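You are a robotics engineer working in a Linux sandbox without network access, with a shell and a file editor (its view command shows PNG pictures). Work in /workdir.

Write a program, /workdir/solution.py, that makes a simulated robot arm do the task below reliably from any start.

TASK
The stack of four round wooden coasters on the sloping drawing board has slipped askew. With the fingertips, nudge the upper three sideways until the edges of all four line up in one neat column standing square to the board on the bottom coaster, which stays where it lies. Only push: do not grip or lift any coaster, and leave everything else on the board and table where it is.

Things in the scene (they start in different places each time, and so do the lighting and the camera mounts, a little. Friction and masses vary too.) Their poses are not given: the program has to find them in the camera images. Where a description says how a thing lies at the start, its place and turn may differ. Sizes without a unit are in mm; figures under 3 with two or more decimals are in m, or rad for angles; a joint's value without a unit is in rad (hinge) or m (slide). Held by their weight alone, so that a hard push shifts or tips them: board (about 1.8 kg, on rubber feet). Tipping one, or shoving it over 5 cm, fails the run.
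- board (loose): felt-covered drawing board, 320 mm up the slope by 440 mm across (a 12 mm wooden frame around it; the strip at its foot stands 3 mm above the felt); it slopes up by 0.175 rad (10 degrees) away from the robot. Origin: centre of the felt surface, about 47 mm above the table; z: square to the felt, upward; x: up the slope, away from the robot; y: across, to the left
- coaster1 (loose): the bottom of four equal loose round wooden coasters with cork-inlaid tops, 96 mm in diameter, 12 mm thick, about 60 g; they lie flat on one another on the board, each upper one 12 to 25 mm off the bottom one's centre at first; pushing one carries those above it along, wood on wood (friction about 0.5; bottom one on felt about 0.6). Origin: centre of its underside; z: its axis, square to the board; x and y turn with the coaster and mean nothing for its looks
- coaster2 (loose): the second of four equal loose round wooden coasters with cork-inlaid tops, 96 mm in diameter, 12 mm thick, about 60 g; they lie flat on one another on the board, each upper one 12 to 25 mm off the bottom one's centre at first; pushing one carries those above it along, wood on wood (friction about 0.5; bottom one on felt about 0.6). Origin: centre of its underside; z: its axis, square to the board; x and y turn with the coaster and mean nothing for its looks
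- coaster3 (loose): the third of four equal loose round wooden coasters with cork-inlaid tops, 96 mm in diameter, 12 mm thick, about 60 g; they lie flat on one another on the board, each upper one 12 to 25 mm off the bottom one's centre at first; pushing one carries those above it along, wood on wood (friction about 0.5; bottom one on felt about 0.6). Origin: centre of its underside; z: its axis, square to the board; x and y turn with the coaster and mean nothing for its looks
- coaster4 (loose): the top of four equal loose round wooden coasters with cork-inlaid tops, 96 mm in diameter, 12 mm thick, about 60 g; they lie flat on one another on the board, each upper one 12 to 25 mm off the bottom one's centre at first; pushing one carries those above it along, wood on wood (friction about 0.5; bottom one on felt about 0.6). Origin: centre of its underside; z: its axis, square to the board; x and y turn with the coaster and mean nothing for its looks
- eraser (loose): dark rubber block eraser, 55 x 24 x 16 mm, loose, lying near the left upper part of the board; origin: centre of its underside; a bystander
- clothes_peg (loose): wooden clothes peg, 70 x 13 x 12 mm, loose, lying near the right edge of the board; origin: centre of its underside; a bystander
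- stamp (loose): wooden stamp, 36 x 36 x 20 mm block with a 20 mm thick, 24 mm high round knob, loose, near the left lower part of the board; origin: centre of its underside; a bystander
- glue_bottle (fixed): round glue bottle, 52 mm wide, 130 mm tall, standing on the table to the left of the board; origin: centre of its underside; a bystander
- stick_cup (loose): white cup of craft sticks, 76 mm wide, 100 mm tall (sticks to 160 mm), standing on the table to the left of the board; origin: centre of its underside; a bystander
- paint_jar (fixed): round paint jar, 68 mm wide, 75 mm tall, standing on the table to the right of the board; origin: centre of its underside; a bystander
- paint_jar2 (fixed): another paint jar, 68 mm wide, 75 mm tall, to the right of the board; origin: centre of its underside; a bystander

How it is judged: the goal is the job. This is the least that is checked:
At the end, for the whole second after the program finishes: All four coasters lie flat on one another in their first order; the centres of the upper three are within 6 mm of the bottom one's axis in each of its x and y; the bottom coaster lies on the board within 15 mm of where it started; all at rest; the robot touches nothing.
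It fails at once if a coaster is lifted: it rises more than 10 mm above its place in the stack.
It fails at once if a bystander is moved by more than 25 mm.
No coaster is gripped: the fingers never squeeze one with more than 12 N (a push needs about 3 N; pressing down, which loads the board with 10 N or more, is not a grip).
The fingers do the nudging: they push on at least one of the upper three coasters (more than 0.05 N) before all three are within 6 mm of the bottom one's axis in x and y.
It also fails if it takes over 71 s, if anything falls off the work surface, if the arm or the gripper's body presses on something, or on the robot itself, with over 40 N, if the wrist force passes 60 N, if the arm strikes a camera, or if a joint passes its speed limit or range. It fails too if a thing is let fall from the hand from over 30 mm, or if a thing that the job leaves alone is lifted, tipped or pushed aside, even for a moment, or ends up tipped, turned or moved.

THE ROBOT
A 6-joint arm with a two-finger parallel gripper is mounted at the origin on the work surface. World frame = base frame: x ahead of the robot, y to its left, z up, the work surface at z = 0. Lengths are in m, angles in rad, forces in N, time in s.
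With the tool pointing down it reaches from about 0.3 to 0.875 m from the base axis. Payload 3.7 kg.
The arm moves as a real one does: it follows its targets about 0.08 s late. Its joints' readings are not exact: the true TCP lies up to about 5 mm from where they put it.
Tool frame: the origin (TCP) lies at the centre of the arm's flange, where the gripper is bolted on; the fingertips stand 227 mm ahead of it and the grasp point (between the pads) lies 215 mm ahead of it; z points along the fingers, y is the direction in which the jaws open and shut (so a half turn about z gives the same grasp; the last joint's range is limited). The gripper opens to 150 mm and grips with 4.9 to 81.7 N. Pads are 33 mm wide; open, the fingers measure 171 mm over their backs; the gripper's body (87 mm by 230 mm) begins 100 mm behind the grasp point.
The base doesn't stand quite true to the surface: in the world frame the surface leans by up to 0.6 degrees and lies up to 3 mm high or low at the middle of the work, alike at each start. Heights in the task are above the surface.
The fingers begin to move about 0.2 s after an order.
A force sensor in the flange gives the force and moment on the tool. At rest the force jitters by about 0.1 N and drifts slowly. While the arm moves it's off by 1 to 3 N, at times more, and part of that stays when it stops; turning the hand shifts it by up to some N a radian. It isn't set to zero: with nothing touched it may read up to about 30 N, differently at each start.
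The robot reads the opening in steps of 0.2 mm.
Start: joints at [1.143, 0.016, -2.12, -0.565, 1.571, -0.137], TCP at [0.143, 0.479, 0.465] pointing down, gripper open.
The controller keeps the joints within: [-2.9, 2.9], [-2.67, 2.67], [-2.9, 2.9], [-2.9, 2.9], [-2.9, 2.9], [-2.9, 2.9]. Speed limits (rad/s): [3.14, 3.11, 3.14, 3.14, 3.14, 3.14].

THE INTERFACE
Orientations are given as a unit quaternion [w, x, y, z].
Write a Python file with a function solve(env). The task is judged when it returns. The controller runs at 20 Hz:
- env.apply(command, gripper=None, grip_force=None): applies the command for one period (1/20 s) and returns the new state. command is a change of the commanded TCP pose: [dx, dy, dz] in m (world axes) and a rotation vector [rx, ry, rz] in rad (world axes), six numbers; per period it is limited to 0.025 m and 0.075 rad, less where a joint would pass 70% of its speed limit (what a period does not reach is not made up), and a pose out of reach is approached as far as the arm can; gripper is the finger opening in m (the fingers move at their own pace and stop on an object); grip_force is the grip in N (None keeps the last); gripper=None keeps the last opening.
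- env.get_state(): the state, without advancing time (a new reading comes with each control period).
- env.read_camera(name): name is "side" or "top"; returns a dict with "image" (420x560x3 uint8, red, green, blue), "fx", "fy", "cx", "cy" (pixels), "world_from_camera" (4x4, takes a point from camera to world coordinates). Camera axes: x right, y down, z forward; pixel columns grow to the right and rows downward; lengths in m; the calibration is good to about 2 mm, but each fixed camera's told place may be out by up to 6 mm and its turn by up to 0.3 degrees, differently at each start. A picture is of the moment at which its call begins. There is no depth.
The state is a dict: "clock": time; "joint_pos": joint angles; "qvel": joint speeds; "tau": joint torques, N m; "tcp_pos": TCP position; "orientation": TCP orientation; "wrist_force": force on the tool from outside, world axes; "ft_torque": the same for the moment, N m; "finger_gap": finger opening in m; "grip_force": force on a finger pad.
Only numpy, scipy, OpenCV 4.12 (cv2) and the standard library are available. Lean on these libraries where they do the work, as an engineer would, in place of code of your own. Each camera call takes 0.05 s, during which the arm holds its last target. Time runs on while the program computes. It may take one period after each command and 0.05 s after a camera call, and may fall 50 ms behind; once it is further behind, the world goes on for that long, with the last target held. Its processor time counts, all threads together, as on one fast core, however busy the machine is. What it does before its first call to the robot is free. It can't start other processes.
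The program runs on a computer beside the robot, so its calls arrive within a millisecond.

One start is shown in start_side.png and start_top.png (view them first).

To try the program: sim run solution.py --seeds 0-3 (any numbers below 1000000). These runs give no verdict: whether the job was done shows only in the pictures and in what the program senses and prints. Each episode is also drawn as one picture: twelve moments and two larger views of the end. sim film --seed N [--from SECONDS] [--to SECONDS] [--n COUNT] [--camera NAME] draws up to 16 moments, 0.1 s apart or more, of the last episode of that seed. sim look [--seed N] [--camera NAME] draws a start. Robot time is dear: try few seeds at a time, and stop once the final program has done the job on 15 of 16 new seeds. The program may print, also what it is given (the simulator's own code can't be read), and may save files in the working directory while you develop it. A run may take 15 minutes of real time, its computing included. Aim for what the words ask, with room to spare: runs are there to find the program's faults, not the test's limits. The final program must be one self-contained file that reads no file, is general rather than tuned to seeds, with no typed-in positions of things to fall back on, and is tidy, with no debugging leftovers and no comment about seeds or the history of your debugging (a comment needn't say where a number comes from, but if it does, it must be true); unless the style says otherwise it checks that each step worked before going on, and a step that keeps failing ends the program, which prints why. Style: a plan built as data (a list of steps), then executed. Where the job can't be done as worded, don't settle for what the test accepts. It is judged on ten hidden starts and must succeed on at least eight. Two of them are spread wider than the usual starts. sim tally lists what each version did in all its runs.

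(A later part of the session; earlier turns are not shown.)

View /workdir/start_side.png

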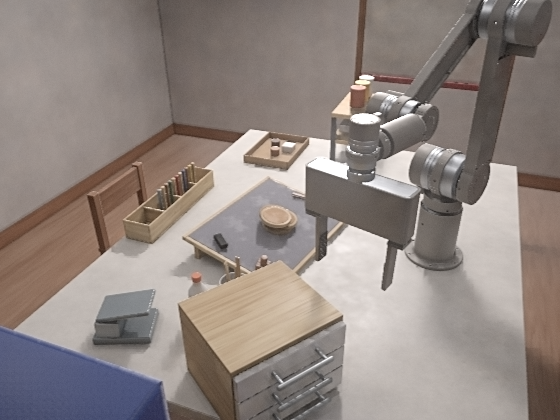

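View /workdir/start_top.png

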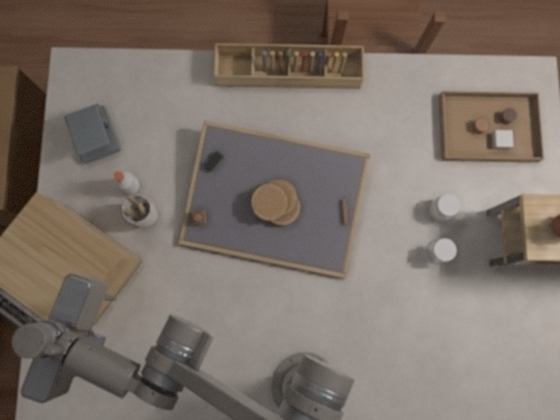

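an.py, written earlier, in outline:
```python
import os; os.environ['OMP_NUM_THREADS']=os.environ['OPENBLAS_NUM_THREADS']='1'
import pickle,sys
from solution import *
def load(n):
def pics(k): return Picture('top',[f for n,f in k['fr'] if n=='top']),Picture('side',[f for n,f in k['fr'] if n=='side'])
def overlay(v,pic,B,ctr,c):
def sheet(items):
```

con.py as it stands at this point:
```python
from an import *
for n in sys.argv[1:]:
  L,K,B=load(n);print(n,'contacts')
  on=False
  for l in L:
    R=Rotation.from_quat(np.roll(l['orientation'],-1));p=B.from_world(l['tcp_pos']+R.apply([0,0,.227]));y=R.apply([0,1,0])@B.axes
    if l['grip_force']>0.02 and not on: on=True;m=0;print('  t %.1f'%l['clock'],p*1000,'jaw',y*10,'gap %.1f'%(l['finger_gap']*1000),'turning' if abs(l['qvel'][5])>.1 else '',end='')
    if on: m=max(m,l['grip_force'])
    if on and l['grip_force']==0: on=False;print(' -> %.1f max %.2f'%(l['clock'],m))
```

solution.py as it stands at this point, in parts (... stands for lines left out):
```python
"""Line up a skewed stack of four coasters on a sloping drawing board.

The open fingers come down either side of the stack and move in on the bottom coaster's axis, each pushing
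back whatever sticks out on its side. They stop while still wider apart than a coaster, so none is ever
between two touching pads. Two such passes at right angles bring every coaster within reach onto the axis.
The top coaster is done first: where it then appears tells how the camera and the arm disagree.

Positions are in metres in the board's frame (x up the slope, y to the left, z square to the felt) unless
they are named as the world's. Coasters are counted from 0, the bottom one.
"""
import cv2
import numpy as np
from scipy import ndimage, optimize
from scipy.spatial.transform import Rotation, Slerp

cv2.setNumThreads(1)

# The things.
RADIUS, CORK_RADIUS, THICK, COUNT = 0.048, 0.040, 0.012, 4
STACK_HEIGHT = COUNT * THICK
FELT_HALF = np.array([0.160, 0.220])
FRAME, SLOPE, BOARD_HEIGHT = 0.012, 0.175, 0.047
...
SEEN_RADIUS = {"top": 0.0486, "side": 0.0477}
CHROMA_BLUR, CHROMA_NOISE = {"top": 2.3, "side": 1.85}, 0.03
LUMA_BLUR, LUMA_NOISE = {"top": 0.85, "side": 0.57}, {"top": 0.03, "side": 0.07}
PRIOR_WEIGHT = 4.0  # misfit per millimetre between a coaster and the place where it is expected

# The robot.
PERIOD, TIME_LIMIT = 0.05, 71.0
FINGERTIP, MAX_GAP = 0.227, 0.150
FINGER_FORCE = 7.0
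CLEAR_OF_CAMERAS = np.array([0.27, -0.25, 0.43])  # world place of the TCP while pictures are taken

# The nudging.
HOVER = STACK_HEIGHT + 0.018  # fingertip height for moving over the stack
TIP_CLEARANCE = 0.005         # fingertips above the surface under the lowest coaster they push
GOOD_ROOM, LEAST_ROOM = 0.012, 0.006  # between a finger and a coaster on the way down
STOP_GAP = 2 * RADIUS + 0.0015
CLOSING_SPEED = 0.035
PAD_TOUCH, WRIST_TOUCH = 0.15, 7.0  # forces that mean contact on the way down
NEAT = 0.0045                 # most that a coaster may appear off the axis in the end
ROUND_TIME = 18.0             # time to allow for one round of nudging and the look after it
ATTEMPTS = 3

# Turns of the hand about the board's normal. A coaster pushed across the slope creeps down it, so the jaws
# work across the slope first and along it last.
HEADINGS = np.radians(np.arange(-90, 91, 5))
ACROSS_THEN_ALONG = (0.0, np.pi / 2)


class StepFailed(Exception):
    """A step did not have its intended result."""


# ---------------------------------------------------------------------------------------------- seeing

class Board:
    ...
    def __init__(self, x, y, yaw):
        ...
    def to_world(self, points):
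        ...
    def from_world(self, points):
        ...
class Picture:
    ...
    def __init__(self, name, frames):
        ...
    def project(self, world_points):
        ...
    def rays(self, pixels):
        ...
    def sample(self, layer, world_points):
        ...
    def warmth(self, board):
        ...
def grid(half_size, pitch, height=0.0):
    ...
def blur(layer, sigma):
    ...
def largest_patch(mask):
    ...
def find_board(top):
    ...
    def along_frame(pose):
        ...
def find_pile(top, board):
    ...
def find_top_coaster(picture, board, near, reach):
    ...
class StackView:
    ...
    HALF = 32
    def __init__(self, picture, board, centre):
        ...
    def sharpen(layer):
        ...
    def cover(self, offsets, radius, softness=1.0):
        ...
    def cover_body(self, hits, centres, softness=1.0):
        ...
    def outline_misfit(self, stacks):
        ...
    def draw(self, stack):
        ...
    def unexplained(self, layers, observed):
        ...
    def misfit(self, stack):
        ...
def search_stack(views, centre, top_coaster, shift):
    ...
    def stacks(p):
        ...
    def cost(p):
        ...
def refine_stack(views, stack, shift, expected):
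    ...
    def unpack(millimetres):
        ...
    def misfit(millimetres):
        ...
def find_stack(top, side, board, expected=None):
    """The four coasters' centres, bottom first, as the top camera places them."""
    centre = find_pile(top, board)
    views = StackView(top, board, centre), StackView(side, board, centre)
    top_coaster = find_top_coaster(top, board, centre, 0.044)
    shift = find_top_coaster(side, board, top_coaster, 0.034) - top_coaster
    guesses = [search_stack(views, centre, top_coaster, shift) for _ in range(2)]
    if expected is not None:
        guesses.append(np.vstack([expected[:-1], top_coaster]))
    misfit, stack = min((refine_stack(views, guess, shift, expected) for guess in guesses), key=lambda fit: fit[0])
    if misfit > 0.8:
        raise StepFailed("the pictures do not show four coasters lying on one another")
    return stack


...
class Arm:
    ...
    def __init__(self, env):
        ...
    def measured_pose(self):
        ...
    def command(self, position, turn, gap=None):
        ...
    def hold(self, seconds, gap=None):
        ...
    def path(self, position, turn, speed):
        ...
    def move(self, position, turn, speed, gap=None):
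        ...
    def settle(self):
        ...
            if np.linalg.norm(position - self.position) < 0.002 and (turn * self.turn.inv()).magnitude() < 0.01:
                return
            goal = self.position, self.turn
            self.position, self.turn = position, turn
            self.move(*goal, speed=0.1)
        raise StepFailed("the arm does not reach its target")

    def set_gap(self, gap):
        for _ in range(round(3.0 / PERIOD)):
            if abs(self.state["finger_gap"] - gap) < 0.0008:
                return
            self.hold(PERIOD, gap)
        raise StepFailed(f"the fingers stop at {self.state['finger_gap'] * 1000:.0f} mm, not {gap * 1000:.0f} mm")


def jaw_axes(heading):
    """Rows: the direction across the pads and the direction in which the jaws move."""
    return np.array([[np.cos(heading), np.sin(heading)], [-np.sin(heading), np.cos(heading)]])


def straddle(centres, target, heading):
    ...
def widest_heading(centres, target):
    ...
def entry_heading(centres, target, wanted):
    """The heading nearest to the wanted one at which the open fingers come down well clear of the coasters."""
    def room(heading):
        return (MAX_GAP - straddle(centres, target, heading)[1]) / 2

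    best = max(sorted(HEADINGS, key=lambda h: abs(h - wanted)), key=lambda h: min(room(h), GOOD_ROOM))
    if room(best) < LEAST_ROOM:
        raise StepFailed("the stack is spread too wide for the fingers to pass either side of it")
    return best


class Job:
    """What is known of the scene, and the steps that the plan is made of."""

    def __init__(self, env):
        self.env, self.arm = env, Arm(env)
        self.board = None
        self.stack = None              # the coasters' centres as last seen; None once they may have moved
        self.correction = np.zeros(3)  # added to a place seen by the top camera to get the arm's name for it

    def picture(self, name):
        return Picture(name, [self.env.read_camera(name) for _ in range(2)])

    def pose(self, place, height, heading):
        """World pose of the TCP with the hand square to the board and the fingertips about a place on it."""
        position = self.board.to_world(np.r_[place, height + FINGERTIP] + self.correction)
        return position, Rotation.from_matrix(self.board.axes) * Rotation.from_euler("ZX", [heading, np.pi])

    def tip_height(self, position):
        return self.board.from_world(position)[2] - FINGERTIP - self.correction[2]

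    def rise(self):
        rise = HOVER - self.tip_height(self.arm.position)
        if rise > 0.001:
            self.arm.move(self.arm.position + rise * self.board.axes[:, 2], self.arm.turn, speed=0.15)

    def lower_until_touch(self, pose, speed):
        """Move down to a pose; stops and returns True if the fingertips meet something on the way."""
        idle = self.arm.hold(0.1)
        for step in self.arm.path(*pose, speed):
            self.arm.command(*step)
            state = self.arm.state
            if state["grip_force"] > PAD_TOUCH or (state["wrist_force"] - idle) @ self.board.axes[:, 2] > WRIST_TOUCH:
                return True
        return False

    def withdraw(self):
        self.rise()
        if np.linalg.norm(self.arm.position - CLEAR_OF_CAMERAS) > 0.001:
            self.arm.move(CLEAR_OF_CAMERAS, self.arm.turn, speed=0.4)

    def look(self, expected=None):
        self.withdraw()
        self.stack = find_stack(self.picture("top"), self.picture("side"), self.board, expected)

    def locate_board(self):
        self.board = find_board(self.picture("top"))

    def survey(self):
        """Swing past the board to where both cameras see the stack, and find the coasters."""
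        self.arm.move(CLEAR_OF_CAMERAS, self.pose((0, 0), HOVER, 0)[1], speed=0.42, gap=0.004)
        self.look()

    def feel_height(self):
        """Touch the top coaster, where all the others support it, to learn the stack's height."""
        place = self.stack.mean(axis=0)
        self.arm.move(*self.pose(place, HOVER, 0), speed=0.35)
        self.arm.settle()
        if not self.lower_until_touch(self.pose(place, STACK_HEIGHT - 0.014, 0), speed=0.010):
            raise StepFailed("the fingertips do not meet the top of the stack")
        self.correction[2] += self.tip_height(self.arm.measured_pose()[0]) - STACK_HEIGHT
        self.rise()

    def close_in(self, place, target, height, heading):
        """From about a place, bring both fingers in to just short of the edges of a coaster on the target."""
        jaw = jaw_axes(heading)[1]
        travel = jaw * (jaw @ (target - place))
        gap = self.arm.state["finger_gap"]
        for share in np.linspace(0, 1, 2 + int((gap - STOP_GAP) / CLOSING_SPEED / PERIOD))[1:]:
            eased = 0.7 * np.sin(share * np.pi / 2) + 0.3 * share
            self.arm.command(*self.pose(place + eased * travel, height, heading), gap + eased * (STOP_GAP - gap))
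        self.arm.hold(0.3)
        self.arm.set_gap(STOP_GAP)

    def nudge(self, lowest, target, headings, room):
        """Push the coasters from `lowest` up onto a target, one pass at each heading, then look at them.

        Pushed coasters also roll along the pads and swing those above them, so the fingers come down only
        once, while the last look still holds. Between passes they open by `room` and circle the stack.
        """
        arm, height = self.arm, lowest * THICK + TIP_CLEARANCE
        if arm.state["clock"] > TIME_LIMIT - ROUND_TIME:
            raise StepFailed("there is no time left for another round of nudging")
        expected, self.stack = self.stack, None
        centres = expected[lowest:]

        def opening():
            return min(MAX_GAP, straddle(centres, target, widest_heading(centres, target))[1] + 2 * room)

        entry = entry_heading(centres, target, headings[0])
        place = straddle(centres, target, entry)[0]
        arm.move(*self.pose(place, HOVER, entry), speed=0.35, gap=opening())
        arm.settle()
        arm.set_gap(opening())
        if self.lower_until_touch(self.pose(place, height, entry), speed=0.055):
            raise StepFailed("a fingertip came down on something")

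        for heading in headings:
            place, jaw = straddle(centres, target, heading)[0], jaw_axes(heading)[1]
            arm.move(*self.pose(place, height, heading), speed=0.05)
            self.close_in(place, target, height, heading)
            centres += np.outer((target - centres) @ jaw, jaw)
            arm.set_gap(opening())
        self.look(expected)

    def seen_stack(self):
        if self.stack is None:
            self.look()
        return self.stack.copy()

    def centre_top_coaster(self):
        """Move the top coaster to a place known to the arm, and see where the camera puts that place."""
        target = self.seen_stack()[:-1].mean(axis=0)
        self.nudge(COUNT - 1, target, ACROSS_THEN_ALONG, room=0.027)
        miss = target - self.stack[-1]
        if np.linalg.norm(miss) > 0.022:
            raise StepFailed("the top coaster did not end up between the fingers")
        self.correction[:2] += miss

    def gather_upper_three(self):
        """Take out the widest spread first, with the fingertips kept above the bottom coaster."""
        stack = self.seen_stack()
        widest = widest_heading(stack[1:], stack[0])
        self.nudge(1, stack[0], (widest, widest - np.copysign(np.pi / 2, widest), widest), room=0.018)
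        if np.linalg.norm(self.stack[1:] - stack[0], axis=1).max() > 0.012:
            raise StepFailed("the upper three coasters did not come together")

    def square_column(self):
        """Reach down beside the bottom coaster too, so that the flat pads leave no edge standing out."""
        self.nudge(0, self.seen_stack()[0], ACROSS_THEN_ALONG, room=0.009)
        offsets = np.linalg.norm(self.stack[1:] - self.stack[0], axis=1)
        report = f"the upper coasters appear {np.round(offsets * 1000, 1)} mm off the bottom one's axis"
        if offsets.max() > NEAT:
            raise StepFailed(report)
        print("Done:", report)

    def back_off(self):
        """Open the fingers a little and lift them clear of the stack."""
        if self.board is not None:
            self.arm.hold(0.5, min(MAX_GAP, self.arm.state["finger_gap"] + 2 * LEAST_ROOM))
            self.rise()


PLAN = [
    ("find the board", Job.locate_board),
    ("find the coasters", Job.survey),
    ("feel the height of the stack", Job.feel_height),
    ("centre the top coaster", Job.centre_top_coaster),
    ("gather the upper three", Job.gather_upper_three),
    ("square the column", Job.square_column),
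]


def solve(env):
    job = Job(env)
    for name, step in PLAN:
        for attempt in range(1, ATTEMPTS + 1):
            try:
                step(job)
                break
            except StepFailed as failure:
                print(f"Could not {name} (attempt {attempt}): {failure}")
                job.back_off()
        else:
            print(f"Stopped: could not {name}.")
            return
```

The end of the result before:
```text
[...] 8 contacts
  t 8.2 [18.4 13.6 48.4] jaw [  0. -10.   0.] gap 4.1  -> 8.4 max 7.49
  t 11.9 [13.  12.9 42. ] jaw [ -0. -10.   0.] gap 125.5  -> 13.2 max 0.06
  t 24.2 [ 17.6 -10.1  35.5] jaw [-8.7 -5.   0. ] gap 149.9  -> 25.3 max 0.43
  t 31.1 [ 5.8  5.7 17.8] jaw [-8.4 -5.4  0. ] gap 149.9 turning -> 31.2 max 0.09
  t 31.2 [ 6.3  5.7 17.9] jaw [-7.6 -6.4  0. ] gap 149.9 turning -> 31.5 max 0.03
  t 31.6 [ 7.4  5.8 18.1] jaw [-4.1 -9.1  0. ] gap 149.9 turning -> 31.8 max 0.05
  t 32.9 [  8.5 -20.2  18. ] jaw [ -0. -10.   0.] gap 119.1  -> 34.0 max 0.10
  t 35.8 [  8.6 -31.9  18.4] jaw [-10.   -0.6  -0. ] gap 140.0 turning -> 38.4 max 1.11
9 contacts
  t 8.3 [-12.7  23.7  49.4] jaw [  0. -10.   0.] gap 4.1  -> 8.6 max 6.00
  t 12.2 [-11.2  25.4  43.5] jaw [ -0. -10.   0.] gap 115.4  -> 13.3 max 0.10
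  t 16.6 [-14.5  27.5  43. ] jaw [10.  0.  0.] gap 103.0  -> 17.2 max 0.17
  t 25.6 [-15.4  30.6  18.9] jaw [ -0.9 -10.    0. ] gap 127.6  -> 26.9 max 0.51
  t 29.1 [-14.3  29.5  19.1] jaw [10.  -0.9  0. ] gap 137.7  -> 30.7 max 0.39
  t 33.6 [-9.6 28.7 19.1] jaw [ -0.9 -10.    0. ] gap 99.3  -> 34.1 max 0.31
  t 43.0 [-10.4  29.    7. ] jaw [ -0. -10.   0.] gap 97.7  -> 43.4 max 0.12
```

```bash
cd /workdir; python3 -c "
from an import *
L,K,B=load(6);L2,K2,B2=load(8);sheet([(k,B) for k in K[:2]]+[(k,B2) for k in K2[:3]])
trace(6,24,34,3);print();trace(8,9.5,18,3)"; sim film --seed 1 --from 24 --to 31.5 --n 12; sim film --seed 6 --from 8 --to 19 --n 12
```

View /workdir/pics/z.png

View /workdir/pics/film_16_1.png

```text
24.03 [ -0.3 -15.6  19.1] gap 149.9 None gf 0.0 [0. 0. 0.]
24.18 [ -1.1 -15.6  19.3] gap 149.9 None gf 0.0 [-0.9  0.5  1.5]
24.33 [ -1.5 -15.6  19.3] gap 149.9 147.5 gf 0.0 [-1.1  0.3  0.7]
24.48 [ -1.8 -15.6  19.2] gap 149.9 140.2 gf 0.0 [-1.1  0.7  0.3]
24.63 [ -2.2 -15.6  19. ] gap 143.9 133.1 gf 0.0 [-0.9  0.7  0.4]
24.78 [ -2.4 -15.6  18.8] gap 136.8 126.3 gf 0.0 [-1.   1.   0.3]
24.93 [ -2.5 -15.7  18.7] gap 129.9 120.0 gf 0.3 [-1.   0.2  0.4]
25.08 [ -2.5 -15.5  18.7] gap 123.4 114.3 gf 0.3 [-0.6  0.4  0.6]
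25.23 [ -2.5 -15.1  18.8] gap 117.2 109.2 gf 0.3 [-1.   0.3  1.1]
25.38 [ -2.5 -14.8  18.8] gap 111.7 104.9 gf 0.3 [-1.   0.4  0.9]
25.53 [ -2.6 -14.7  18.7] gap 107.1 101.4 gf 0.2 [-0.7  0.4  0.5]
25.68 [ -2.6 -14.5  18.7] gap 103.0 98.7 gf 0.1 [-0.8  0.5  0.6]
25.83 [ -2.7 -14.5  18.6] gap 100.0 None gf 0.1 [-0.7  0.4  0.8]
25.98 [ -2.7 -14.4  18.6] gap 97.9 None gf 0.1 [-0.6  0.6  0.5]
26.13 [ -2.7 -14.4  18.6] gap 97.5 140.5 gf 0.2 [-0.8  0.5  0.3]
26.28 [ -2.7 -14.4  18.6] gap 97.5 140.5 gf 0.2 [-0.7  0.6  0.5]
26.43 [ -2.7 -14.4  18.6] gap 116.6 140.5 gf 0.0 [-0.6  0.5  0.3]
26.58 [ -2.7 -14.4  18.6] gap 138.2 140.5 gf 0.0 [-0.5  0.6  0.5]
26.73 [ -2.7 -14.4  18.6] gap 140.4 None gf 0.0 [-0.7  0.6  0.5]
26.88 [ -2.7 -14.4  18.6] gap 140.5 None gf 0.0 [-0.8  0.5  0.1]
27.03 [ -2.7 -14.4  18.6] gap 140.5 None gf 0.0 [-1.1  1.5  1.4]
27.18 [ -2.7 -14.4  18.6] gap 140.5 None gf 0.0 [-2.4  1.2  0.4]
27.33 [ -2.7 -14.4  18.6] gap 140.5 None gf 0.0 [-1.8  1.4  0.5]
27.48 [ -2.7 -14.5  18.6] gap 140.5 None gf 0.1 [-2.7  1.3  0.6]
27.63 [ -2.7 -14.6  18.6] gap 140.5 None gf 0.2 [-2.5  2.   0.1]
27.78 [ -2.7 -14.6  18.6] gap 140.5 None gf 0.2 [-3.1  3.   1.1]
27.93 [ -2.7 -14.6  18.6] gap 140.5 None gf 0.1 [-2.7  3.9  0.6]
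28.08 [ -2.8 -14.6  18.5] gap 140.5 None gf 0.0 [-1.4  4.2  0.4]
28.23 [ -2.9 -14.6  18.5] gap 140.5 None gf 0.0 [-1.6  4.1 -0.2]
28.38 [ -3.2 -14.7  18.3] gap 140.5 133.3 gf 0.0 [-1.7  3.6  0.3]
28.53 [ -4.6 -14.6  18.1] gap 137.0 126.3 gf 0.0 [-2.1  4.2  0.5]
28.68 [ -4.9 -14.6  18.5] gap 129.9 119.7 gf 0.0 [-2.   4.6  0. ]
28.83 [ -5.4 -14.6  18.6] gap 123.2 113.7 gf 0.0 [-1.9  4.4 -0.1]
28.98 [ -5.9 -14.6  18.8] gap 116.8 108.4 gf 0.0 [-1.7  4.5 -0.2]
29.13 [ -6.3 -14.8  18.9] gap 111.2 104.0 gf 0.0 [-1.5  4.8 -0.1]
29.28 [ -6.6 -15.   19. ] gap 106.2 100.5 gf 0.0 [-1.5  5.  -0.2]
29.43 [ -6.8 -15.1  19. ] gap 102.1 98.1 gf 0.0 [-1.6  4.9 -0.1]
29.58 [ -7.  -15.2  19. ] gap 99.3 None gf 0.2 [-2.1  4.6  0.4]
29.73 [ -7.1 -15.2  19. ] gap 97.7 None gf 0.2 [-2.1  4.9  0.4]
29.88 [ -7.2 -15.2  18.8] gap 97.5 132.0 gf 0.0 [-1.7  5.   0. ]
30.03 [ -7.3 -15.2  18.7] gap 101.4 132.0 gf 0.0 [-1.9  4.9  0.1]
30.18 [ -7.3 -15.2  18.7] gap 125.1 132.0 gf 0.0 [-2.1  4.8 -0. ]
30.33 [ -7.3 -15.2  18.7] gap 131.7 132.0 gf 0.0 [-2.   4.8  0.3]
30.48 [ -7.3 -15.2  18.7] gap 132.0 None gf 0.0 [-1.4  5.2  0.1]
30.63 [ -7.2 -15.2  18.7] gap 132.0 None gf 0.0 [-2.2  3.9  0.5]
30.78 [ -7.1 -15.2  18.7] gap 132.0 None gf 0.0 [-3.1  3.6  1.3]
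30.93 [ -7.  -15.2  18.7] gap 132.0 None gf 0.0 [-2.2  2.8  0. ]
31.08 [ -7.  -15.2  18.7] gap 132.0 None gf 0.0 [-2.   2.8 -0.2]
31.23 [ -6.9 -15.2  18.7] gap 132.0 None gf 0.0 [-2.3  2.3  0.9]
31.38 [ -6.9 -15.1  18.7] gap 132.0 None gf 0.0 [-2.1  1.6  1. ]
31.53 [ -6.8 -15.1  18.7] gap 132.0 None gf 0.0 [-1.9  1.2  0.1]
31.68 [ -6.8 -15.   18.7] gap 132.0 None gf 0.0 [-1.9  0.7 -0.6]
31.83 [ -6.8 -14.9  18.7] gap 132.0 None gf 0.0 [-1.   0.7  1. ]
31.98 [ -6.8 -14.9  18.7] gap 132.0 127.2 gf 0.0 [-0.8  0.9  0.4]
32.13 [ -6.8 -14.9  18.7] gap 130.4 120.2 gf 0.0 [-0.9  0.7  0.5]
32.28 [ -6.8 -14.9  18.7] gap 123.9 113.7 gf 0.0 [-1.   0.8  0.3]
32.43 [ -6.8 -14.9  18.7] gap 117.0 108.0 gf 0.0 [-1.1  0.9  0.5]
32.58 [ -6.8 -14.8  18.7] gap 110.8 103.2 gf 0.0 [-1.2  0.9  0.7]
32.73 [ -6.8 -14.8  18.7] gap 105.7 99.7 gf 0.0 [-1.3  0.6  0.4]
32.88 [ -6.8 -14.8  18.7] gap 101.4 97.5 gf 0.0 [-1.1  0.8  0.6]
33.03 [ -6.8 -14.8  18.7] gap 98.6 None gf 0.0 [-1.   0.6  0.4]
33.18 [ -6.8 -14.8  18.7] gap 97.5 None gf 0.0 [-1.   0.6  0.6]
33.33 [ -6.8 -14.8  18.7] gap 97.5 132.0 gf 0.0 [-1.1  0.8  0.6]
33.48 [ -6.9 -14.8  18.7] gap 108.5 132.0 gf 0.0 [-1.3  0.5  0.4]
33.63 [ -6.9 -14.8  18.7] gap 129.6 132.0 gf 0.0 [-1.3  0.4  0.5]
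33.78 [ -6.9 -14.8  18.7] gap 131.9 None gf 0.0 [-1.2  0.6  0.4]
33.93 [ -7.8 -14.7  20. ] gap 132.0 None gf 0.0 [-1.4  0.2 -0. ]

9.50 [12.7 17.2 66.7] gap 102.5 150.0 gf 0.0 [0. 0. 0.]
9.65 [12.7 17.2 66.7] gap 129.0 150.0 gf 0.0 [-0.3  0.5 -0.1]
9.80 [12.7 17.2 66.7] gap 148.5 150.0 gf 0.0 [0.  0.2 0. ]
9.95 [12.7 17.2 66.8] gap 149.9 None gf 0.0 [-0.1  0.3 -0.1]
10.10 [13.2 17.2 67.1] gap 149.9 None gf 0.0 [-0.6  0.9  0.8]
10.25 [14.4 17.2 64.3] gap 149.9 None gf 0.0 [-0.2  0.7  1. ]
10.40 [13.2 17.2 55.9] gap 149.9 None gf 0.0 [-1.6  0.7  0.8]
10.55 [12.7 17.1 47.9] gap 149.9 None gf 0.0 [-0.4  1.3  0.8]
10.70 [12.4 17.1 42.2] gap 149.9 None gf 0.0 [-1.2  0.8  1. ]
10.85 [12.7 17.1 41.6] gap 149.9 None gf 0.0 [-1.1  1.   1.2]
11.00 [12.8 17.1 41.6] gap 149.9 None gf 0.0 [-1.2  0.9  1.2]
11.15 [12.9 17.1 41.9] gap 149.9 None gf 0.0 [-1.2  0.9  0.8]
11.30 [12.9 16.8 41.9] gap 149.9 142.6 gf 0.0 [-1.2  0.8  0.9]
11.45 [13.  15.6 42. ] gap 146.2 135.4 gf 0.0 [-0.9  0.8  0.8]
11.60 [13.  14.6 42. ] gap 139.1 128.5 gf 0.0 [-0.9  1.   0.5]
11.75 [13.  13.7 42. ] gap 132.0 122.1 gf 0.0 [-0.5  1.1  1. ]
11.90 [13.  12.9 42. ] gap 125.5 116.1 gf 0.0 [-1.1  1.3  0.7]
12.05 [13.  12.2 42. ] gap 119.1 110.8 gf 0.0 [-0.9  1.5  0.6]
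12.20 [13.  11.5 42. ] gap 113.5 106.2 gf 0.0 [-1.1  1.1  0.4]
12.35 [13.  10.9 42. ] gap 108.5 102.4 gf 0.0 [-0.9  0.5  0.8]
12.50 [13.  10.5 42. ] gap 104.3 99.5 gf 0.0 [-0.8  1.   1.1]
12.65 [13.  10.2 42. ] gap 100.9 97.5 gf 0.0 [-0.7  0.6  1. ]
12.80 [13. 10. 42.] gap 98.4 None gf 0.0 [-0.7  0.6  0.7]
12.95 [13. 10. 42.] gap 97.5 None gf 0.1 [-0.6  0.7  0.7]
13.10 [13. 10. 42.] gap 97.5 150.0 gf 0.1 [-0.4  0.6  0.6]
13.25 [13. 10. 42.] gap 108.5 150.0 gf 0.0 [-0.8  0.6  0.4]
13.40 [13. 10. 42.] gap 134.2 150.0 gf 0.0 [-0.5  0.7  0.4]
13.55 [13. 10. 42.] gap 149.2 150.0 gf 0.0 [-0.8  0.5  0.5]
13.70 [13. 10. 42.] gap 149.9 None gf 0.0 [-0.8  0.6  0.2]
13.85 [13. 10. 42.] gap 149.9 None gf 0.0 [0.2 1.1 0.4]
14.00 [13.  10.1 42. ] gap 149.9 None gf 0.0 [-1.3  2.2 -0.4]
14.15 [13.  10.2 42. ] gap 149.9 None gf 0.0 [-0.7  2.7  1.1]
14.30 [13.  10.3 42. ] gap 149.9 None gf 0.0 [-1.2  3.1  1.4]
14.45 [13.1 10.3 42.2] gap 149.9 None gf 0.0 [-2.2  4.2  0.3]
14.60 [13.2 10.4 42.3] gap 149.9 None gf 0.0 [-2.2  3.9  0.7]
14.75 [13.2 10.4 42.4] gap 149.9 None gf 0.0 [-2.4  3.6  0.5]
14.90 [13.3 10.5 42.5] gap 149.9 None gf 0.0 [-3.2  4.4  0.7]
15.05 [13.2 10.5 42.5] gap 149.9 None gf 0.0 [-3.1  3.4  0.2]
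15.20 [12.7 10.5 42.1] gap 149.9 145.0 gf 0.0 [-2.6  4.4  0.5]
15.35 [14.  10.5 42. ] gap 148.5 137.8 gf 0.0 [-2.7  3.8  0.8]
15.50 [15.7 10.4 42. ] gap 141.6 130.8 gf 0.0 [-2.7  4.   0.5]
15.65 [17.1 10.4 42. ] gap 134.5 124.2 gf 0.0 [-3.3  4.2  0.8]
15.80 [18.4 10.3 42. ] gap 127.6 118.0 gf 0.0 [-2.8  4.5  0.1]
15.95 [19.6 10.3 42. ] gap 121.2 112.5 gf 0.0 [-3.1  4.1  0. ]
16.10 [20.6 10.2 42. ] gap 115.4 107.7 gf 0.0 [-3.5  4.2  0.2]
16.25 [21.5 10.2 42. ] gap 110.1 103.6 gf 0.0 [-3.2  3.9  0.6]
16.40 [22.2 10.2 42. ] gap 105.7 100.4 gf 0.0 [-3.1  3.8  0.7]
16.55 [22.7 10.2 42. ] gap 102.0 98.1 gf 0.0 [-2.9  3.9  0.6]
16.70 [23.1 10.4 42. ] gap 99.1 None gf 0.0 [-2.8  3.8  0.1]
16.85 [23.1 10.4 42. ] gap 97.7 None gf 0.0 [-2.8  3.8  0.4]
17.00 [23.1 10.5 42. ] gap 97.5 150.0 gf 0.0 [-2.9  3.7  0.3]
17.15 [23.1 10.5 42. ] gap 101.4 150.0 gf 0.0 [-2.9  3.8  0.1]
17.30 [23.1 10.5 42. ] gap 125.3 150.0 gf 0.0 [-3.   3.8  0.5]
17.45 [23.1 10.5 42. ] gap 147.4 150.0 gf 0.0 [-3.   3.7  0.2]
17.60 [22.9 10.5 42. ] gap 149.9 None gf 0.0 [-3.1  3.7 -0.1]
17.75 [21.7 10.5 46.1] gap 149.9 None gf 0.0 [-2.7  3.9 -0.7]
17.90 [23.  10.6 61.1] gap 149.9 None gf 0.0 [-2.6  3.3  1.7]
picture: /workdir/pics/part_2_1.png
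picture: /workdir/pics/part_3_6.png
```

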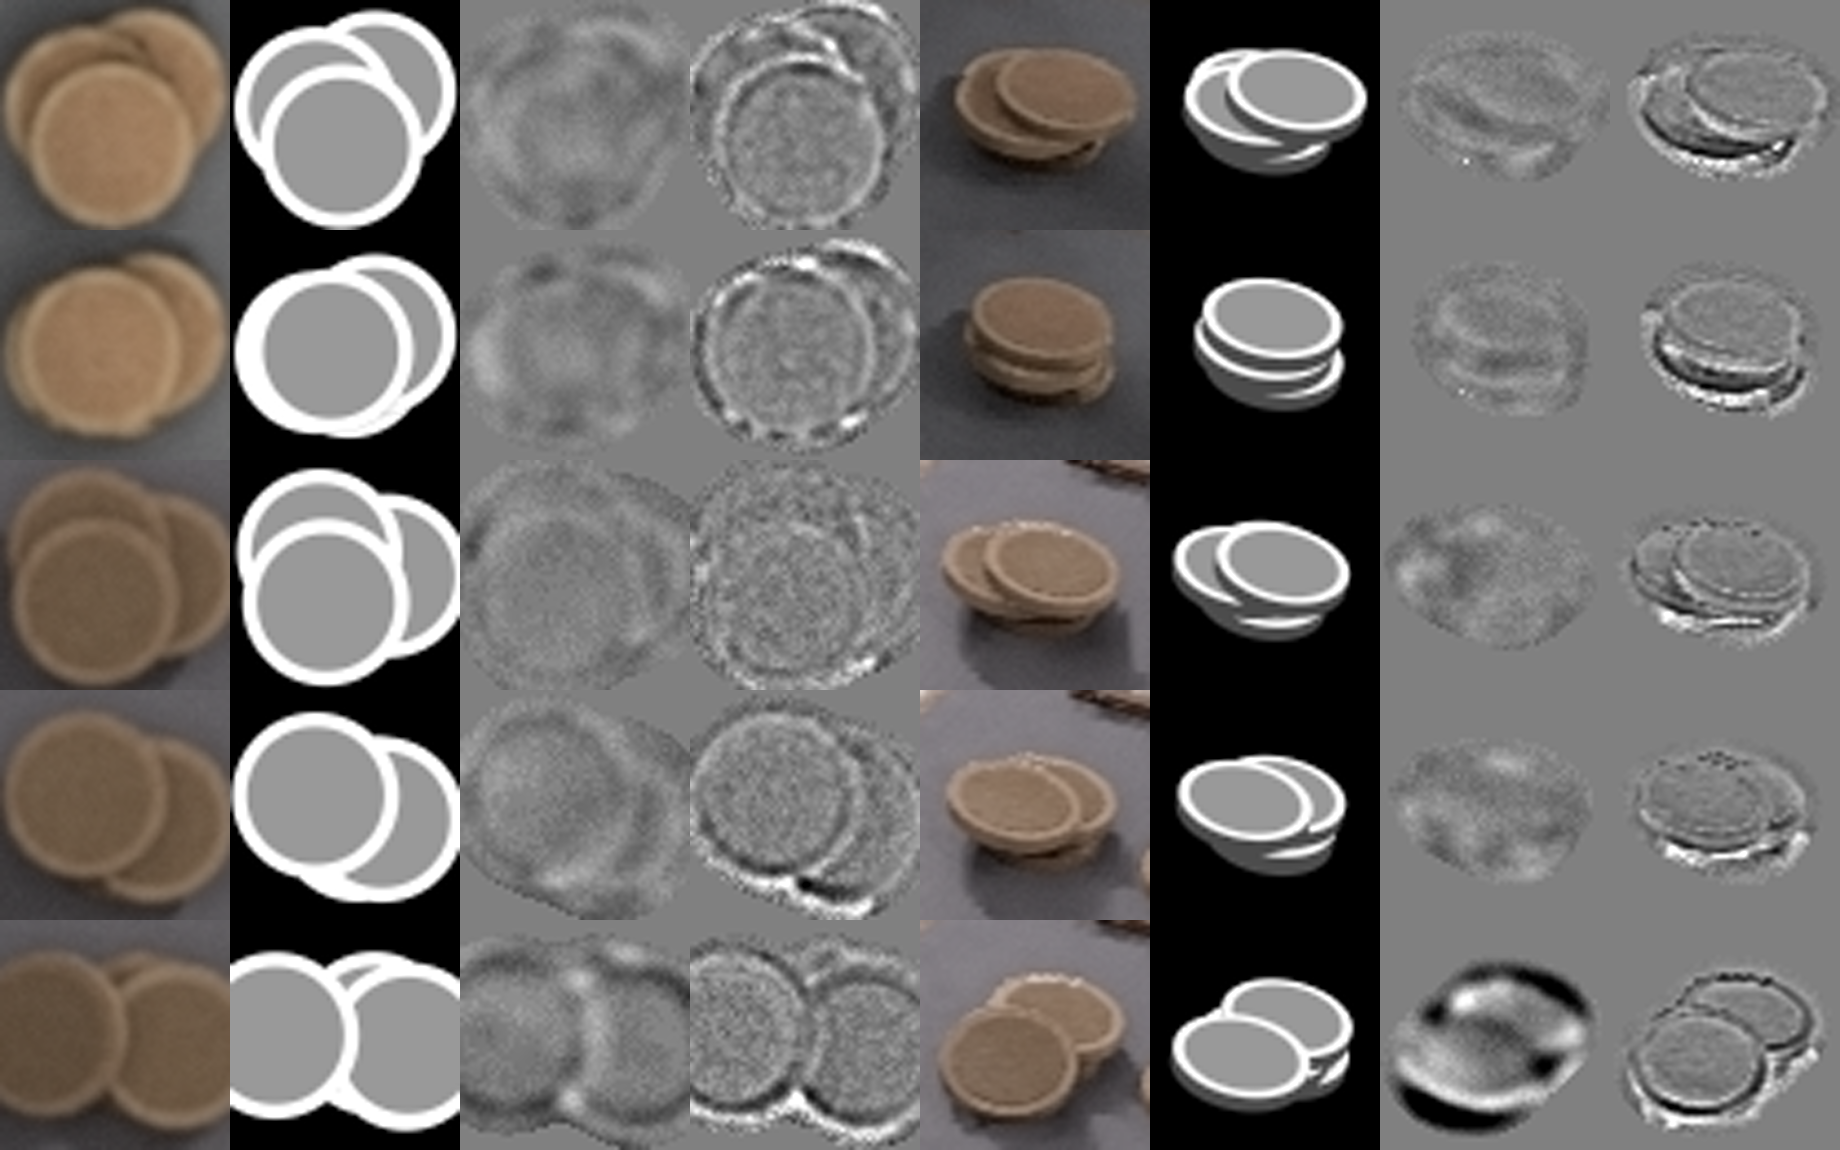

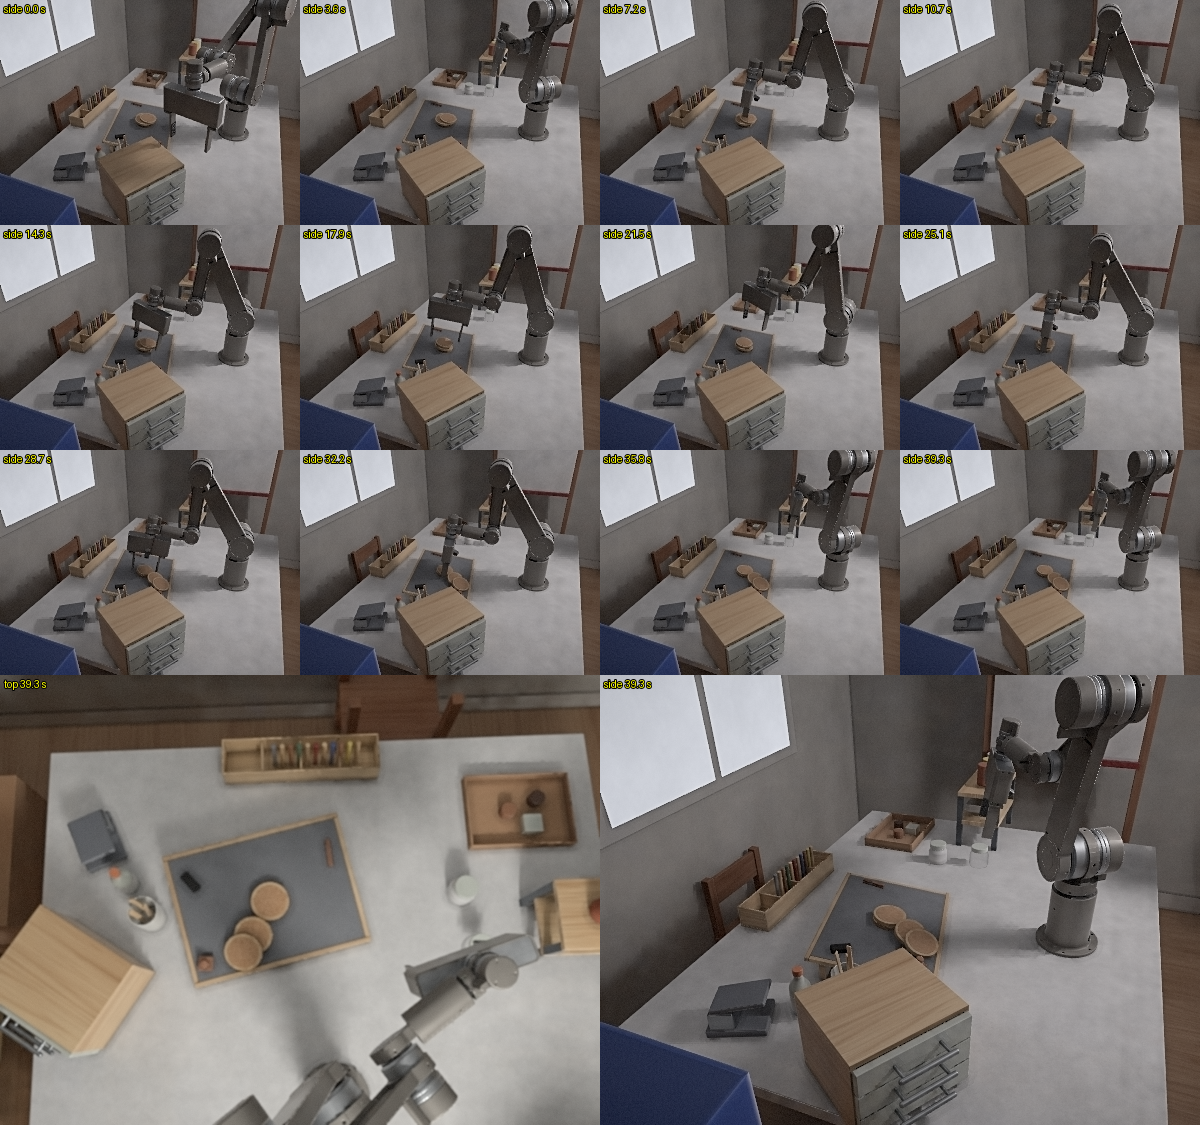

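```bash
cd /workdir; python3 -c "
from an import *
for n,a,b in((8,11.5,13.3),(6,15.1,16),(4,16,17.3),(2,9.8,11)):
  L,K,B=load(n);print([round(l['grip_force'],3) for l in L if a<l['clock']<b])
for n in range(10):
  L,K,B=load(n);print(max(l['grip_force'] for l in L if B.from_world(l['tcp_pos'])[2]>.227+.056),end=' ')
"
```

```text
[0.0, 0.0, 0.0, 0.0, 0.0, 0.0, 0.0, 0.049, 0.036, 0.034, 0.035, 0.034, 0.035, 0.037, 0.038, 0.038, 0.038, 0.036, 0.036, 0.036, 0.039, 0.041, 0.043, 0.044, 0.046, 0.048, 0.05, 0.052, 0.053, 0.053, 0.055, 0.057, 0.057, 0.0, 0.0]
[0.0, 0.0, 0.0, 0.0, 0.0, 0.0, 0.141, 0.162, 0.149, 0.145, 0.144, 0.144, 0.144, 0.146, 0.145, 0.146, 0.147, 0.148]
[0.0, 0.0, 0.0, 0.0, 0.0, 0.0, 0.0, 0.0, 0.0, 0.0, 0.0, 0.0, 0.0, 0.0, 0.0, 0.0, 0.0, 0.0, 0.0, 0.0, 0.0, 0.0, 0.0, 0.0, 0.0, 0.0]
[0.0, 0.0, 0.0, 0.0, 0.0, 0.0, 0.0, 0.0, 0.0, 0.0, 0.035, 0.038, 0.038, 0.038, 0.038, 0.039, 0.039, 0.039, 0.039, 0.039, 0.04, 0.041, 0.042]
0.0 0.0 0.0 0.0 0.0 0.0 0.0 0.0 0.0 0.0
```

```bash
cd /workdir; cp solution.py v2.py; python3 - <<'E'
s=open('solution.py').read()
def rep(a,b):
    global s
    assert s.count(a)==1,a
    s=s.replace(a,b)
a=s.index('The open fingers come');b=s.index('Positions are in')
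s=s[:a]+'''The cameras find the board and the four coasters, and light touches on the top coaster tell how the camera
and the arm disagree. The open fingers then come down either side of the stack and move in on the bottom
coaster's axis, each pushing back whatever sticks out on its side. They stop while still wider apart than a
coaster, so none is ever held between them. Such passes, along the slope and across it by turns, bring the
upper coasters onto the axis.

'''+s[b:]
rep("import cv2\n","from typing import NamedTuple\n\nimport cv2\n")
a=s.index('# The nudging.');b=s.index('class StepFailed')
s=s[:a]+'''# The nudging.
HOVER = STACK_HEIGHT + 0.018          # fingertip height for moving over the stack
TIP_CLEARANCE = 0.005                 # fingertips above the surface under the lowest coaster they push
GOOD_ROOM, LEAST_ROOM = 0.012, 0.005  # between a finger and a coaster on the way down
STOP_GAP = 2 * RADIUS + 0.0015
CLOSING_SPEED = 0.042
PAD_TOUCH, WRIST_TOUCH = 0.01, 7.0    # forces that mean contact
CREEP = 0.6                           # a coaster slid across the slope also slides this share of the way down it
MAX_CREEP = 0.017                     # most creep to allow in one pass
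NEAT = 0.0045                         # most that a coaster may appear off the axis in the end
PASS_TIME, ROUND_TIME = 3.6, 8.0      # to allow for a pass, and for getting there and looking afterwards
ATTEMPTS = 3


'''+s[b:]
a=s.index('def jaw_axes');b=s.index('class Job:')
s=s[:a]+'''# -------------------------------------------------------------------------------------------- planning
# A heading is the hand's turn about the board's normal: at 0 the jaws move across the slope, at a quarter
# turn either way along it.

class Pass(NamedTuple):
    """One closing of the jaws, from `start_gap` about `start` to `end_gap` about `end`."""
    heading: float
    start: np.ndarray
    start_gap: float
    end: np.ndarray
    end_gap: float


def jaw_axes(heading):
    """Rows: the direction across the pads and the direction in which the jaws move."""
    return np.array([[np.cos(heading), np.sin(heading)], [-np.sin(heading), np.cos(heading)]])


def straddle(centres, heading):
    """The place of the jaws midway about some coasters, and the width that these take up between them."""
    axes = jaw_axes(heading)
    local = centres @ axes.T
    return (local.min(axis=0) + local.max(axis=0)) / 2 @ axes, np.ptp(local[:, 1]) + 2 * RADIUS


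def entry_heading(centres, wanted):
    """The heading nearest to a wanted one at which the open fingers come down well clear of the coasters."""
    def room(heading):
        return (MAX_GAP - straddle(centres, heading)[1]) / 2

    headings = sorted(np.radians(np.arange(-90, 91, 5)), key=lambda heading: abs(abs(heading) - wanted))
    best = max(headings, key=lambda heading: min(room(heading), GOOD_ROOM))
    if room(best) < LEAST_ROOM:
        raise StepFailed("the stack is spread too wide for the fingers to pass either side of it")
    return best


def push_across(offsets, limit):
    """Offsets from the axis after the jaws bring all y within a limit; each coaster carries those above it."""
    result = offsets.copy()
    for k in range(len(result)):
        slip = np.clip(result[k, 1], -limit, limit) - result[k, 1]
        result[k:] += -CREEP * abs(slip), slip
    return result


def plan_passes(centres, target, room):
    """The entry heading and the passes that bring some coasters (lowest first) onto a target.

    Creep adds up from layer to layer and could carry a coaster off the stack. So the offsets along the slope
    are taken out first, and again after each pass across it, and no pass across causes more than MAX_CREEP.
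    """
    offsets, passes = centres - target, []

    def add(heading, limit):
        taken_in = np.vstack([offsets + target, target])
        start, jaw = straddle(taken_in, heading)[0], jaw_axes(heading)[1]
        start_gap = min(MAX_GAP, 2 * (np.linalg.norm(taken_in - start, axis=1).max() + RADIUS + room))
        passes.append(Pass(heading, start, start_gap, start + jaw * (jaw @ (target - start)), STOP_GAP + 2 * limit))

    def creep(limit):
        return offsets[-1, 0] - push_across(offsets, limit)[-1, 0]

    along_first = np.abs(offsets[:, 0]).max() > 0.004 or creep(0) > 0.004
    entry = entry_heading(np.vstack([centres, target]), np.pi / 2 if along_first else 0)
    along = np.copysign(np.pi / 2, entry)
    if along_first:
        add(along, 0)
        offsets[:, 0] = 0
    while True:
        share = creep(0) / max(1, np.ceil(creep(0) / MAX_CREEP))
        limit = next(limit for limit in np.arange(0, MAX_GAP, 0.0005) if creep(limit) <= share)
        add(0.0, limit)
        offsets = push_across(offsets, limit)
        add(along, 0)
        offsets[:, 0] = 0
        if limit == 0:
            return entry, passes


# ----------------------------------------------------------------------------------------------- steps

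'''+s[b:]
a=s.index('    def lower_until_touch');b=s.index('    def withdraw')
s=s[:a]+'''    def move_until_touch(self, pose, speed):
        """Move to a pose. On contact, draw back at once and return where the TCP was; otherwise None."""
        arm = self.arm
        idle = arm.hold(0.1)
        way = (pose[0] - arm.position) / max(np.linalg.norm(pose[0] - arm.position), 1e-6)
        for step in [*arm.path(*pose, speed), pose, pose]:
            arm.command(*step)
            if arm.state["grip_force"] > PAD_TOUCH or (idle - arm.state["wrist_force"]) @ way > WRIST_TOUCH:
                touched = arm.measured_pose()[0]
                arm.command(arm.position - way * (0.001 + 2 * PERIOD * speed), arm.turn)
                return touched
        return None

    def come_down(self, place, height, heading, gap):
        """Lower the open fingers either side of the stack."""
        self.arm.move(*self.pose(place, HOVER, heading), speed=0.35, gap=gap)
        self.arm.settle()
        self.arm.set_gap(gap)
        if self.move_until_touch(self.pose(place, height, heading), speed=0.055) is not None:
            self.stack = None
            raise StepFailed("a fingertip came down on something")

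'''+s[b:]
a=s.index('    def feel_height');b=s.index('    def back_off')
s=s[:a]+'''    def feel_height(self):
        """Touch the top coaster, where all the others support it, to learn the stack's height."""
        place = straddle(self.seen_stack(), 0)[0]
        self.arm.move(*self.pose(place, HOVER, 0), speed=0.35)
        self.arm.settle()
        self.arm.move(*self.pose(place, STACK_HEIGHT + 0.013, 0), speed=0.05)
        touched = self.move_until_touch(self.pose(place, STACK_HEIGHT - 0.014, 0), speed=0.009)
        if touched is None:
            raise StepFailed("the fingertips do not meet the top of the stack")
        self.correction[2] += self.tip_height(touched) - STACK_HEIGHT
        self.rise()

    def feel_edges(self):
        """Touch the top coaster's edge from two sides to learn where the arm finds what the camera saw."""
        stack = self.seen_stack()
        top, height = stack[-1], STACK_HEIGHT - THICK + TIP_CLEARANCE
        reach, doubt = MAX_GAP / 2 - RADIUS, 0.017
        miss = np.zeros(2)
        self.come_down(top, height, 0.0, MAX_GAP)
        for heading in (0.0, np.pi / 2):
            jaw = jaw_axes(heading)[1]
            inward = jaw * np.copysign(1, jaw @ (stack[1:-1].mean(axis=0) - top))  # towards its support
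            self.arm.move(*self.pose(top + miss + inward * (reach - doubt), height, heading), speed=0.05)
            touched = self.move_until_touch(self.pose(top + miss + inward * (reach + doubt), height, heading), 0.013)
            if touched is None:
                self.stack = None
                raise StepFailed("the finger does not meet the top coaster's edge")
            place = self.board.from_world(touched)[:2] - self.correction[:2]
            miss += inward * (inward @ (place - top) - reach)
        self.correction[:2] += miss
        self.arm.move(*self.pose(top, height, heading), speed=0.08)
        self.rise()

    def close_in(self, step, height):
        """Carry out one pass."""
        arm = self.arm
        arm.move(*self.pose(step.start, height, step.heading), speed=0.05)
        periods = 2 + int((step.start_gap - step.end_gap) / CLOSING_SPEED / PERIOD)
        for share in np.linspace(0, 1, periods)[1:]:
            eased = 0.7 * np.sin(share * np.pi / 2) + 0.3 * share
            arm.command(*self.pose(step.start + eased * (step.end - step.start), height, step.heading),
                        step.start_gap + eased * (step.end_gap - step.start_gap))
        arm.hold(0.2)
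        arm.set_gap(step.end_gap)

    def nudge(self, lowest, room):
        """Push the coasters from `lowest` up onto the bottom one's axis and look; returns the place aimed at.

        The fingers come down only once, while the last look still holds. Between passes they open to leave
        `room` around the coasters and circle the stack.
        """
        expected, height = self.seen_stack(), lowest * THICK + TIP_CLEARANCE
        target = expected[0].copy()
        entry, passes = plan_passes(expected[lowest:], target, room)
        if self.arm.state["clock"] + ROUND_TIME + PASS_TIME * len(passes) > TIME_LIMIT:
            raise StepFailed("there is no time left for another round of nudging")
        self.come_down(straddle(expected, entry)[0], height, entry, passes[0].start_gap)
        self.stack = None
        for step in passes:
            self.arm.set_gap(step.start_gap, tolerance=0.008)
            self.close_in(step, height)
        self.arm.set_gap(STOP_GAP + 2 * LEAST_ROOM)
        expected[lowest:] = target
        self.look(expected)
        return target

    def gather_upper_three(self):
        """With the fingertips kept above the bottom coaster, bring the other three together over it."""
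        target = self.nudge(lowest=1, room=0.022)
        if np.linalg.norm(self.stack[1:] - target, axis=1).max() > 0.012:
            raise StepFailed("the upper three coasters did not come together")
        self.correction[:2] += target - self.stack[-1]

    def square_column(self):
        """Reach down beside the bottom coaster too, so that the flat pads leave no edge standing out."""
        self.nudge(lowest=0, room=0.009)
        offsets = np.linalg.norm(self.stack[1:] - self.stack[0], axis=1)
        report = f"the upper coasters appear {np.round(offsets * 1000, 1)} mm off the bottom one's axis"
        if offsets.max() > NEAT:
            raise StepFailed(report)
        print("Done:", report)

'''+s[b:]
rep('''    def locate_board''','''    def seen_stack(self):
        if self.stack is None:
            self.look()
        return self.stack.copy()

    def locate_board''')
rep("def set_gap(self, gap):","def set_gap(self, gap, tolerance=0.0008):")
rep("- gap) < 0.0008:","- gap) < tolerance:")
rep('''    ("centre the top coaster", Job.centre_top_coaster),''','''    ("feel the top coaster's edges", Job.feel_edges),''')
rep("search_stack(views, centre, top_coaster, shift) for _ in range(2)]","search_stack(views, centre, top_coaster, shift) for _ in range(3 if expected is None else 1)]")
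open('solution.py','w').write(s)
w=open('wrap.py').read()
w=w.replace("def solve(env):","""_pp=plan_passes
def plan_passes(*a):
    r=_pp(*a); print('  entry %.0f'%np.degrees(r[0]),[(round(np.degrees(p.heading)),round(p.start_gap*1000),round(p.end_gap*1000)) for p in r[1]]); return r
def solve(env):""")
open('wrap.py','w').write(w)
E
cat solution.py wrap.py > dev.py; sim run dev.py --seeds 1;  sim run dev.py --seeds 6; python3 con.py 10 11
```

```text
seed 1: ran (61.16 s, 3.51 s of it while the program computed)
  peaks (forces smoothed over 0.04 s; joint_speed as a share of its limit): {'wrist_N': 7.07, 'joint_speed': 0.41}
  printed:
    t=2.9->4.9 bottom [-8.  -6.5] rel [  9.  -18.3   7.7  18.4 -18.5   9.3] top [-26.5   2.8] corr [0. 0. 0.]
      entry -90 [(-90, 150, 98), (0, 150, 120), (-90, 150, 98), (0, 150, 107), (-90, 150, 98), (0, 149, 98), (-90, 150, 98)]
    t=48.0->48.5 bottom [-7.6 -6.9] rel [ 0.3  0.4 -0.3  0.2 -0.1 -0.5] top [-7.7 -7.4] corr [ 0.8 -8.8  1. ]
      entry 0 [(0, 115, 98), (90, 115, 98)]
    t=58.4->59.8 bottom [-7.4 -7. ] rel [-0.5  1.3  0.1  0.9 -0.  -0. ] top [-7.4 -7.1] corr [ 0.5 -7.9  1. ]
    Done: the upper coasters appear [1.4 0.9 0. ] mm off the bottom one's axis
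    log 10 fits [0.24, 0.24, 0.24, 0.14, 0.14, 0.15, 0.15]
seed 1 drawn, picture: /workdir/pics/film_19_1.png
1 run
seed 6: ran (59.01 s, 3.61 s of it while the program computed)
  peaks (forces smoothed over 0.04 s; joint_speed as a share of its limit): {'wrist_N': 6.8, 'joint_speed': 0.4}
  printed:
    t=2.9->5.0 bottom [17.  10.8] rel [  3.  -21.7  14.3  19.  -14.9  13.3] top [ 2.1 24.1] corr [0. 0. 0.]
      entry -90 [(-90, 150, 98), (0, 150, 124), (-90, 150, 98), (0, 150, 110), (-90, 150, 98), (0, 150, 98), (-90, 150, 98)]
    t=46.1->47.1 bottom [17.5  9.5] rel [ 3.  -1.2 -1.   1.9 -0.8  1. ] top [16.7 10.5] corr [-0.5  4.6  0.5]
      entry 0 [(0, 119, 98), (90, 120, 98)]
    t=56.7->57.6 bottom [18.4  8.9] rel [ 1.6 -2.2  1.5 -0.2 -1.2  0.8] top [17.2  9.8] corr [-0.1  5.   0.5]
    Done: the upper coasters appear [2.7 1.5 1.4] mm off the bottom one's axis
    log 11 fits [0.18, 0.18, 0.18, 0.18, 0.21, 0.18, 0.18]
seed 6 drawn, picture: /workdir/pics/film_20_6.png
1 run
10 contacts
  t 9.1 [-12.1  -6.3  49. ] jaw [  0. -10.   0.] gap 4.1  -> 9.2 max 4.26
  t 14.6 [-25.7 -33.   42.6] jaw [  0. -10.   0.] gap 149.9  -> 14.7 max 0.05
  t 17.9 [ 1.4 -5.4 42.7] jaw [10.  0.  0.] gap 149.9  -> 18.0 max 0.15
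  t 24.5 [ -8.9 -15.5  18.7] jaw [-10.  -0.   0.] gap 126.2  -> 25.6 max 0.37
  t 27.9 [ -6.5 -15.1  18.7] jaw [  0. -10.   0.] gap 135.8  -> 28.6 max 0.36
  t 30.9 [ -9.3 -15.7  18.4] jaw [-10.   0.   0.] gap 123.5  -> 31.9 max 0.23
  t 34.5 [ -6.4 -15.2  18.7] jaw [  0. -10.   0.] gap 120.0  -> 35.2 max 0.46
  t 37.8 [ -8.8 -15.7  18.5] jaw [-10.   0.   0.] gap 118.6  -> 38.7 max 0.38
  t 41.6 [ -6.6 -15.2  18.6] jaw [  0. -10.   0.] gap 106.2  -> 42.2 max 0.58
  t 45.0 [ -7.7 -15.8  18.6] jaw [-10.   0.   0.] gap 108.1  -> 45.7 max 0.45
  t 53.2 [ -6.4 -14.8   6.7] jaw [ -0. -10.   0.] gap 98.1  -> 53.5 max 0.40
  t 55.7 [ -6.8 -14.2   6.6] jaw [10.  0.  0.] gap 98.1  -> 56.0 max 0.52
11 contacts
  t 8.8 [17.2  9.6 48.5] jaw [  0. -10.   0.] gap 4.1  -> 8.9 max 4.79
  t 13.3 [ 3.   1.7 42.1] jaw [  0. -10.   0.] gap 149.9  -> 13.4 max 0.04
  t 16.5 [28.6 29.5 42.1] jaw [10.  0.  0.] gap 149.9  -> 16.6 max 0.15
  t 23.1 [16.7 14.  18.3] jaw [-10.  -0.  -0.] gap 123.5  -> 24.1 max 0.57
  t 26.4 [16.9 15.2 18.1] jaw [  0. -10.   0.] gap 138.4  -> 27.0 max 0.53
  t 29.6 [15.3 15.3 18.1] jaw [-10.  -0.   0.] gap 114.2  -> 30.4 max 0.26
  t 32.9 [17.2 15.6 18.2] jaw [  0. -10.   0.] gap 123.0  -> 33.6 max 0.53
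  t 36.3 [15.5 15.3 18.1] jaw [-10.  -0.   0.] gap 112.0  -> 37.1 max 0.43
  t 39.9 [17.1 15.6 18.1] jaw [  0. -10.   0.] gap 108.1  -> 40.6 max 0.67
  t 43.4 [15.8 15.2 18.1] jaw [-10.   0.   0.] gap 108.1  -> 44.1 max 0.46
  t 51.7 [18.9 14.9  6.1] jaw [  0. -10.   0.] gap 98.1  -> 52.0 max 0.12
  t 54.3 [17.4 15.   6.1] jaw [10. -0. -0.] gap 98.9  -> 54.6 max 0.57
```

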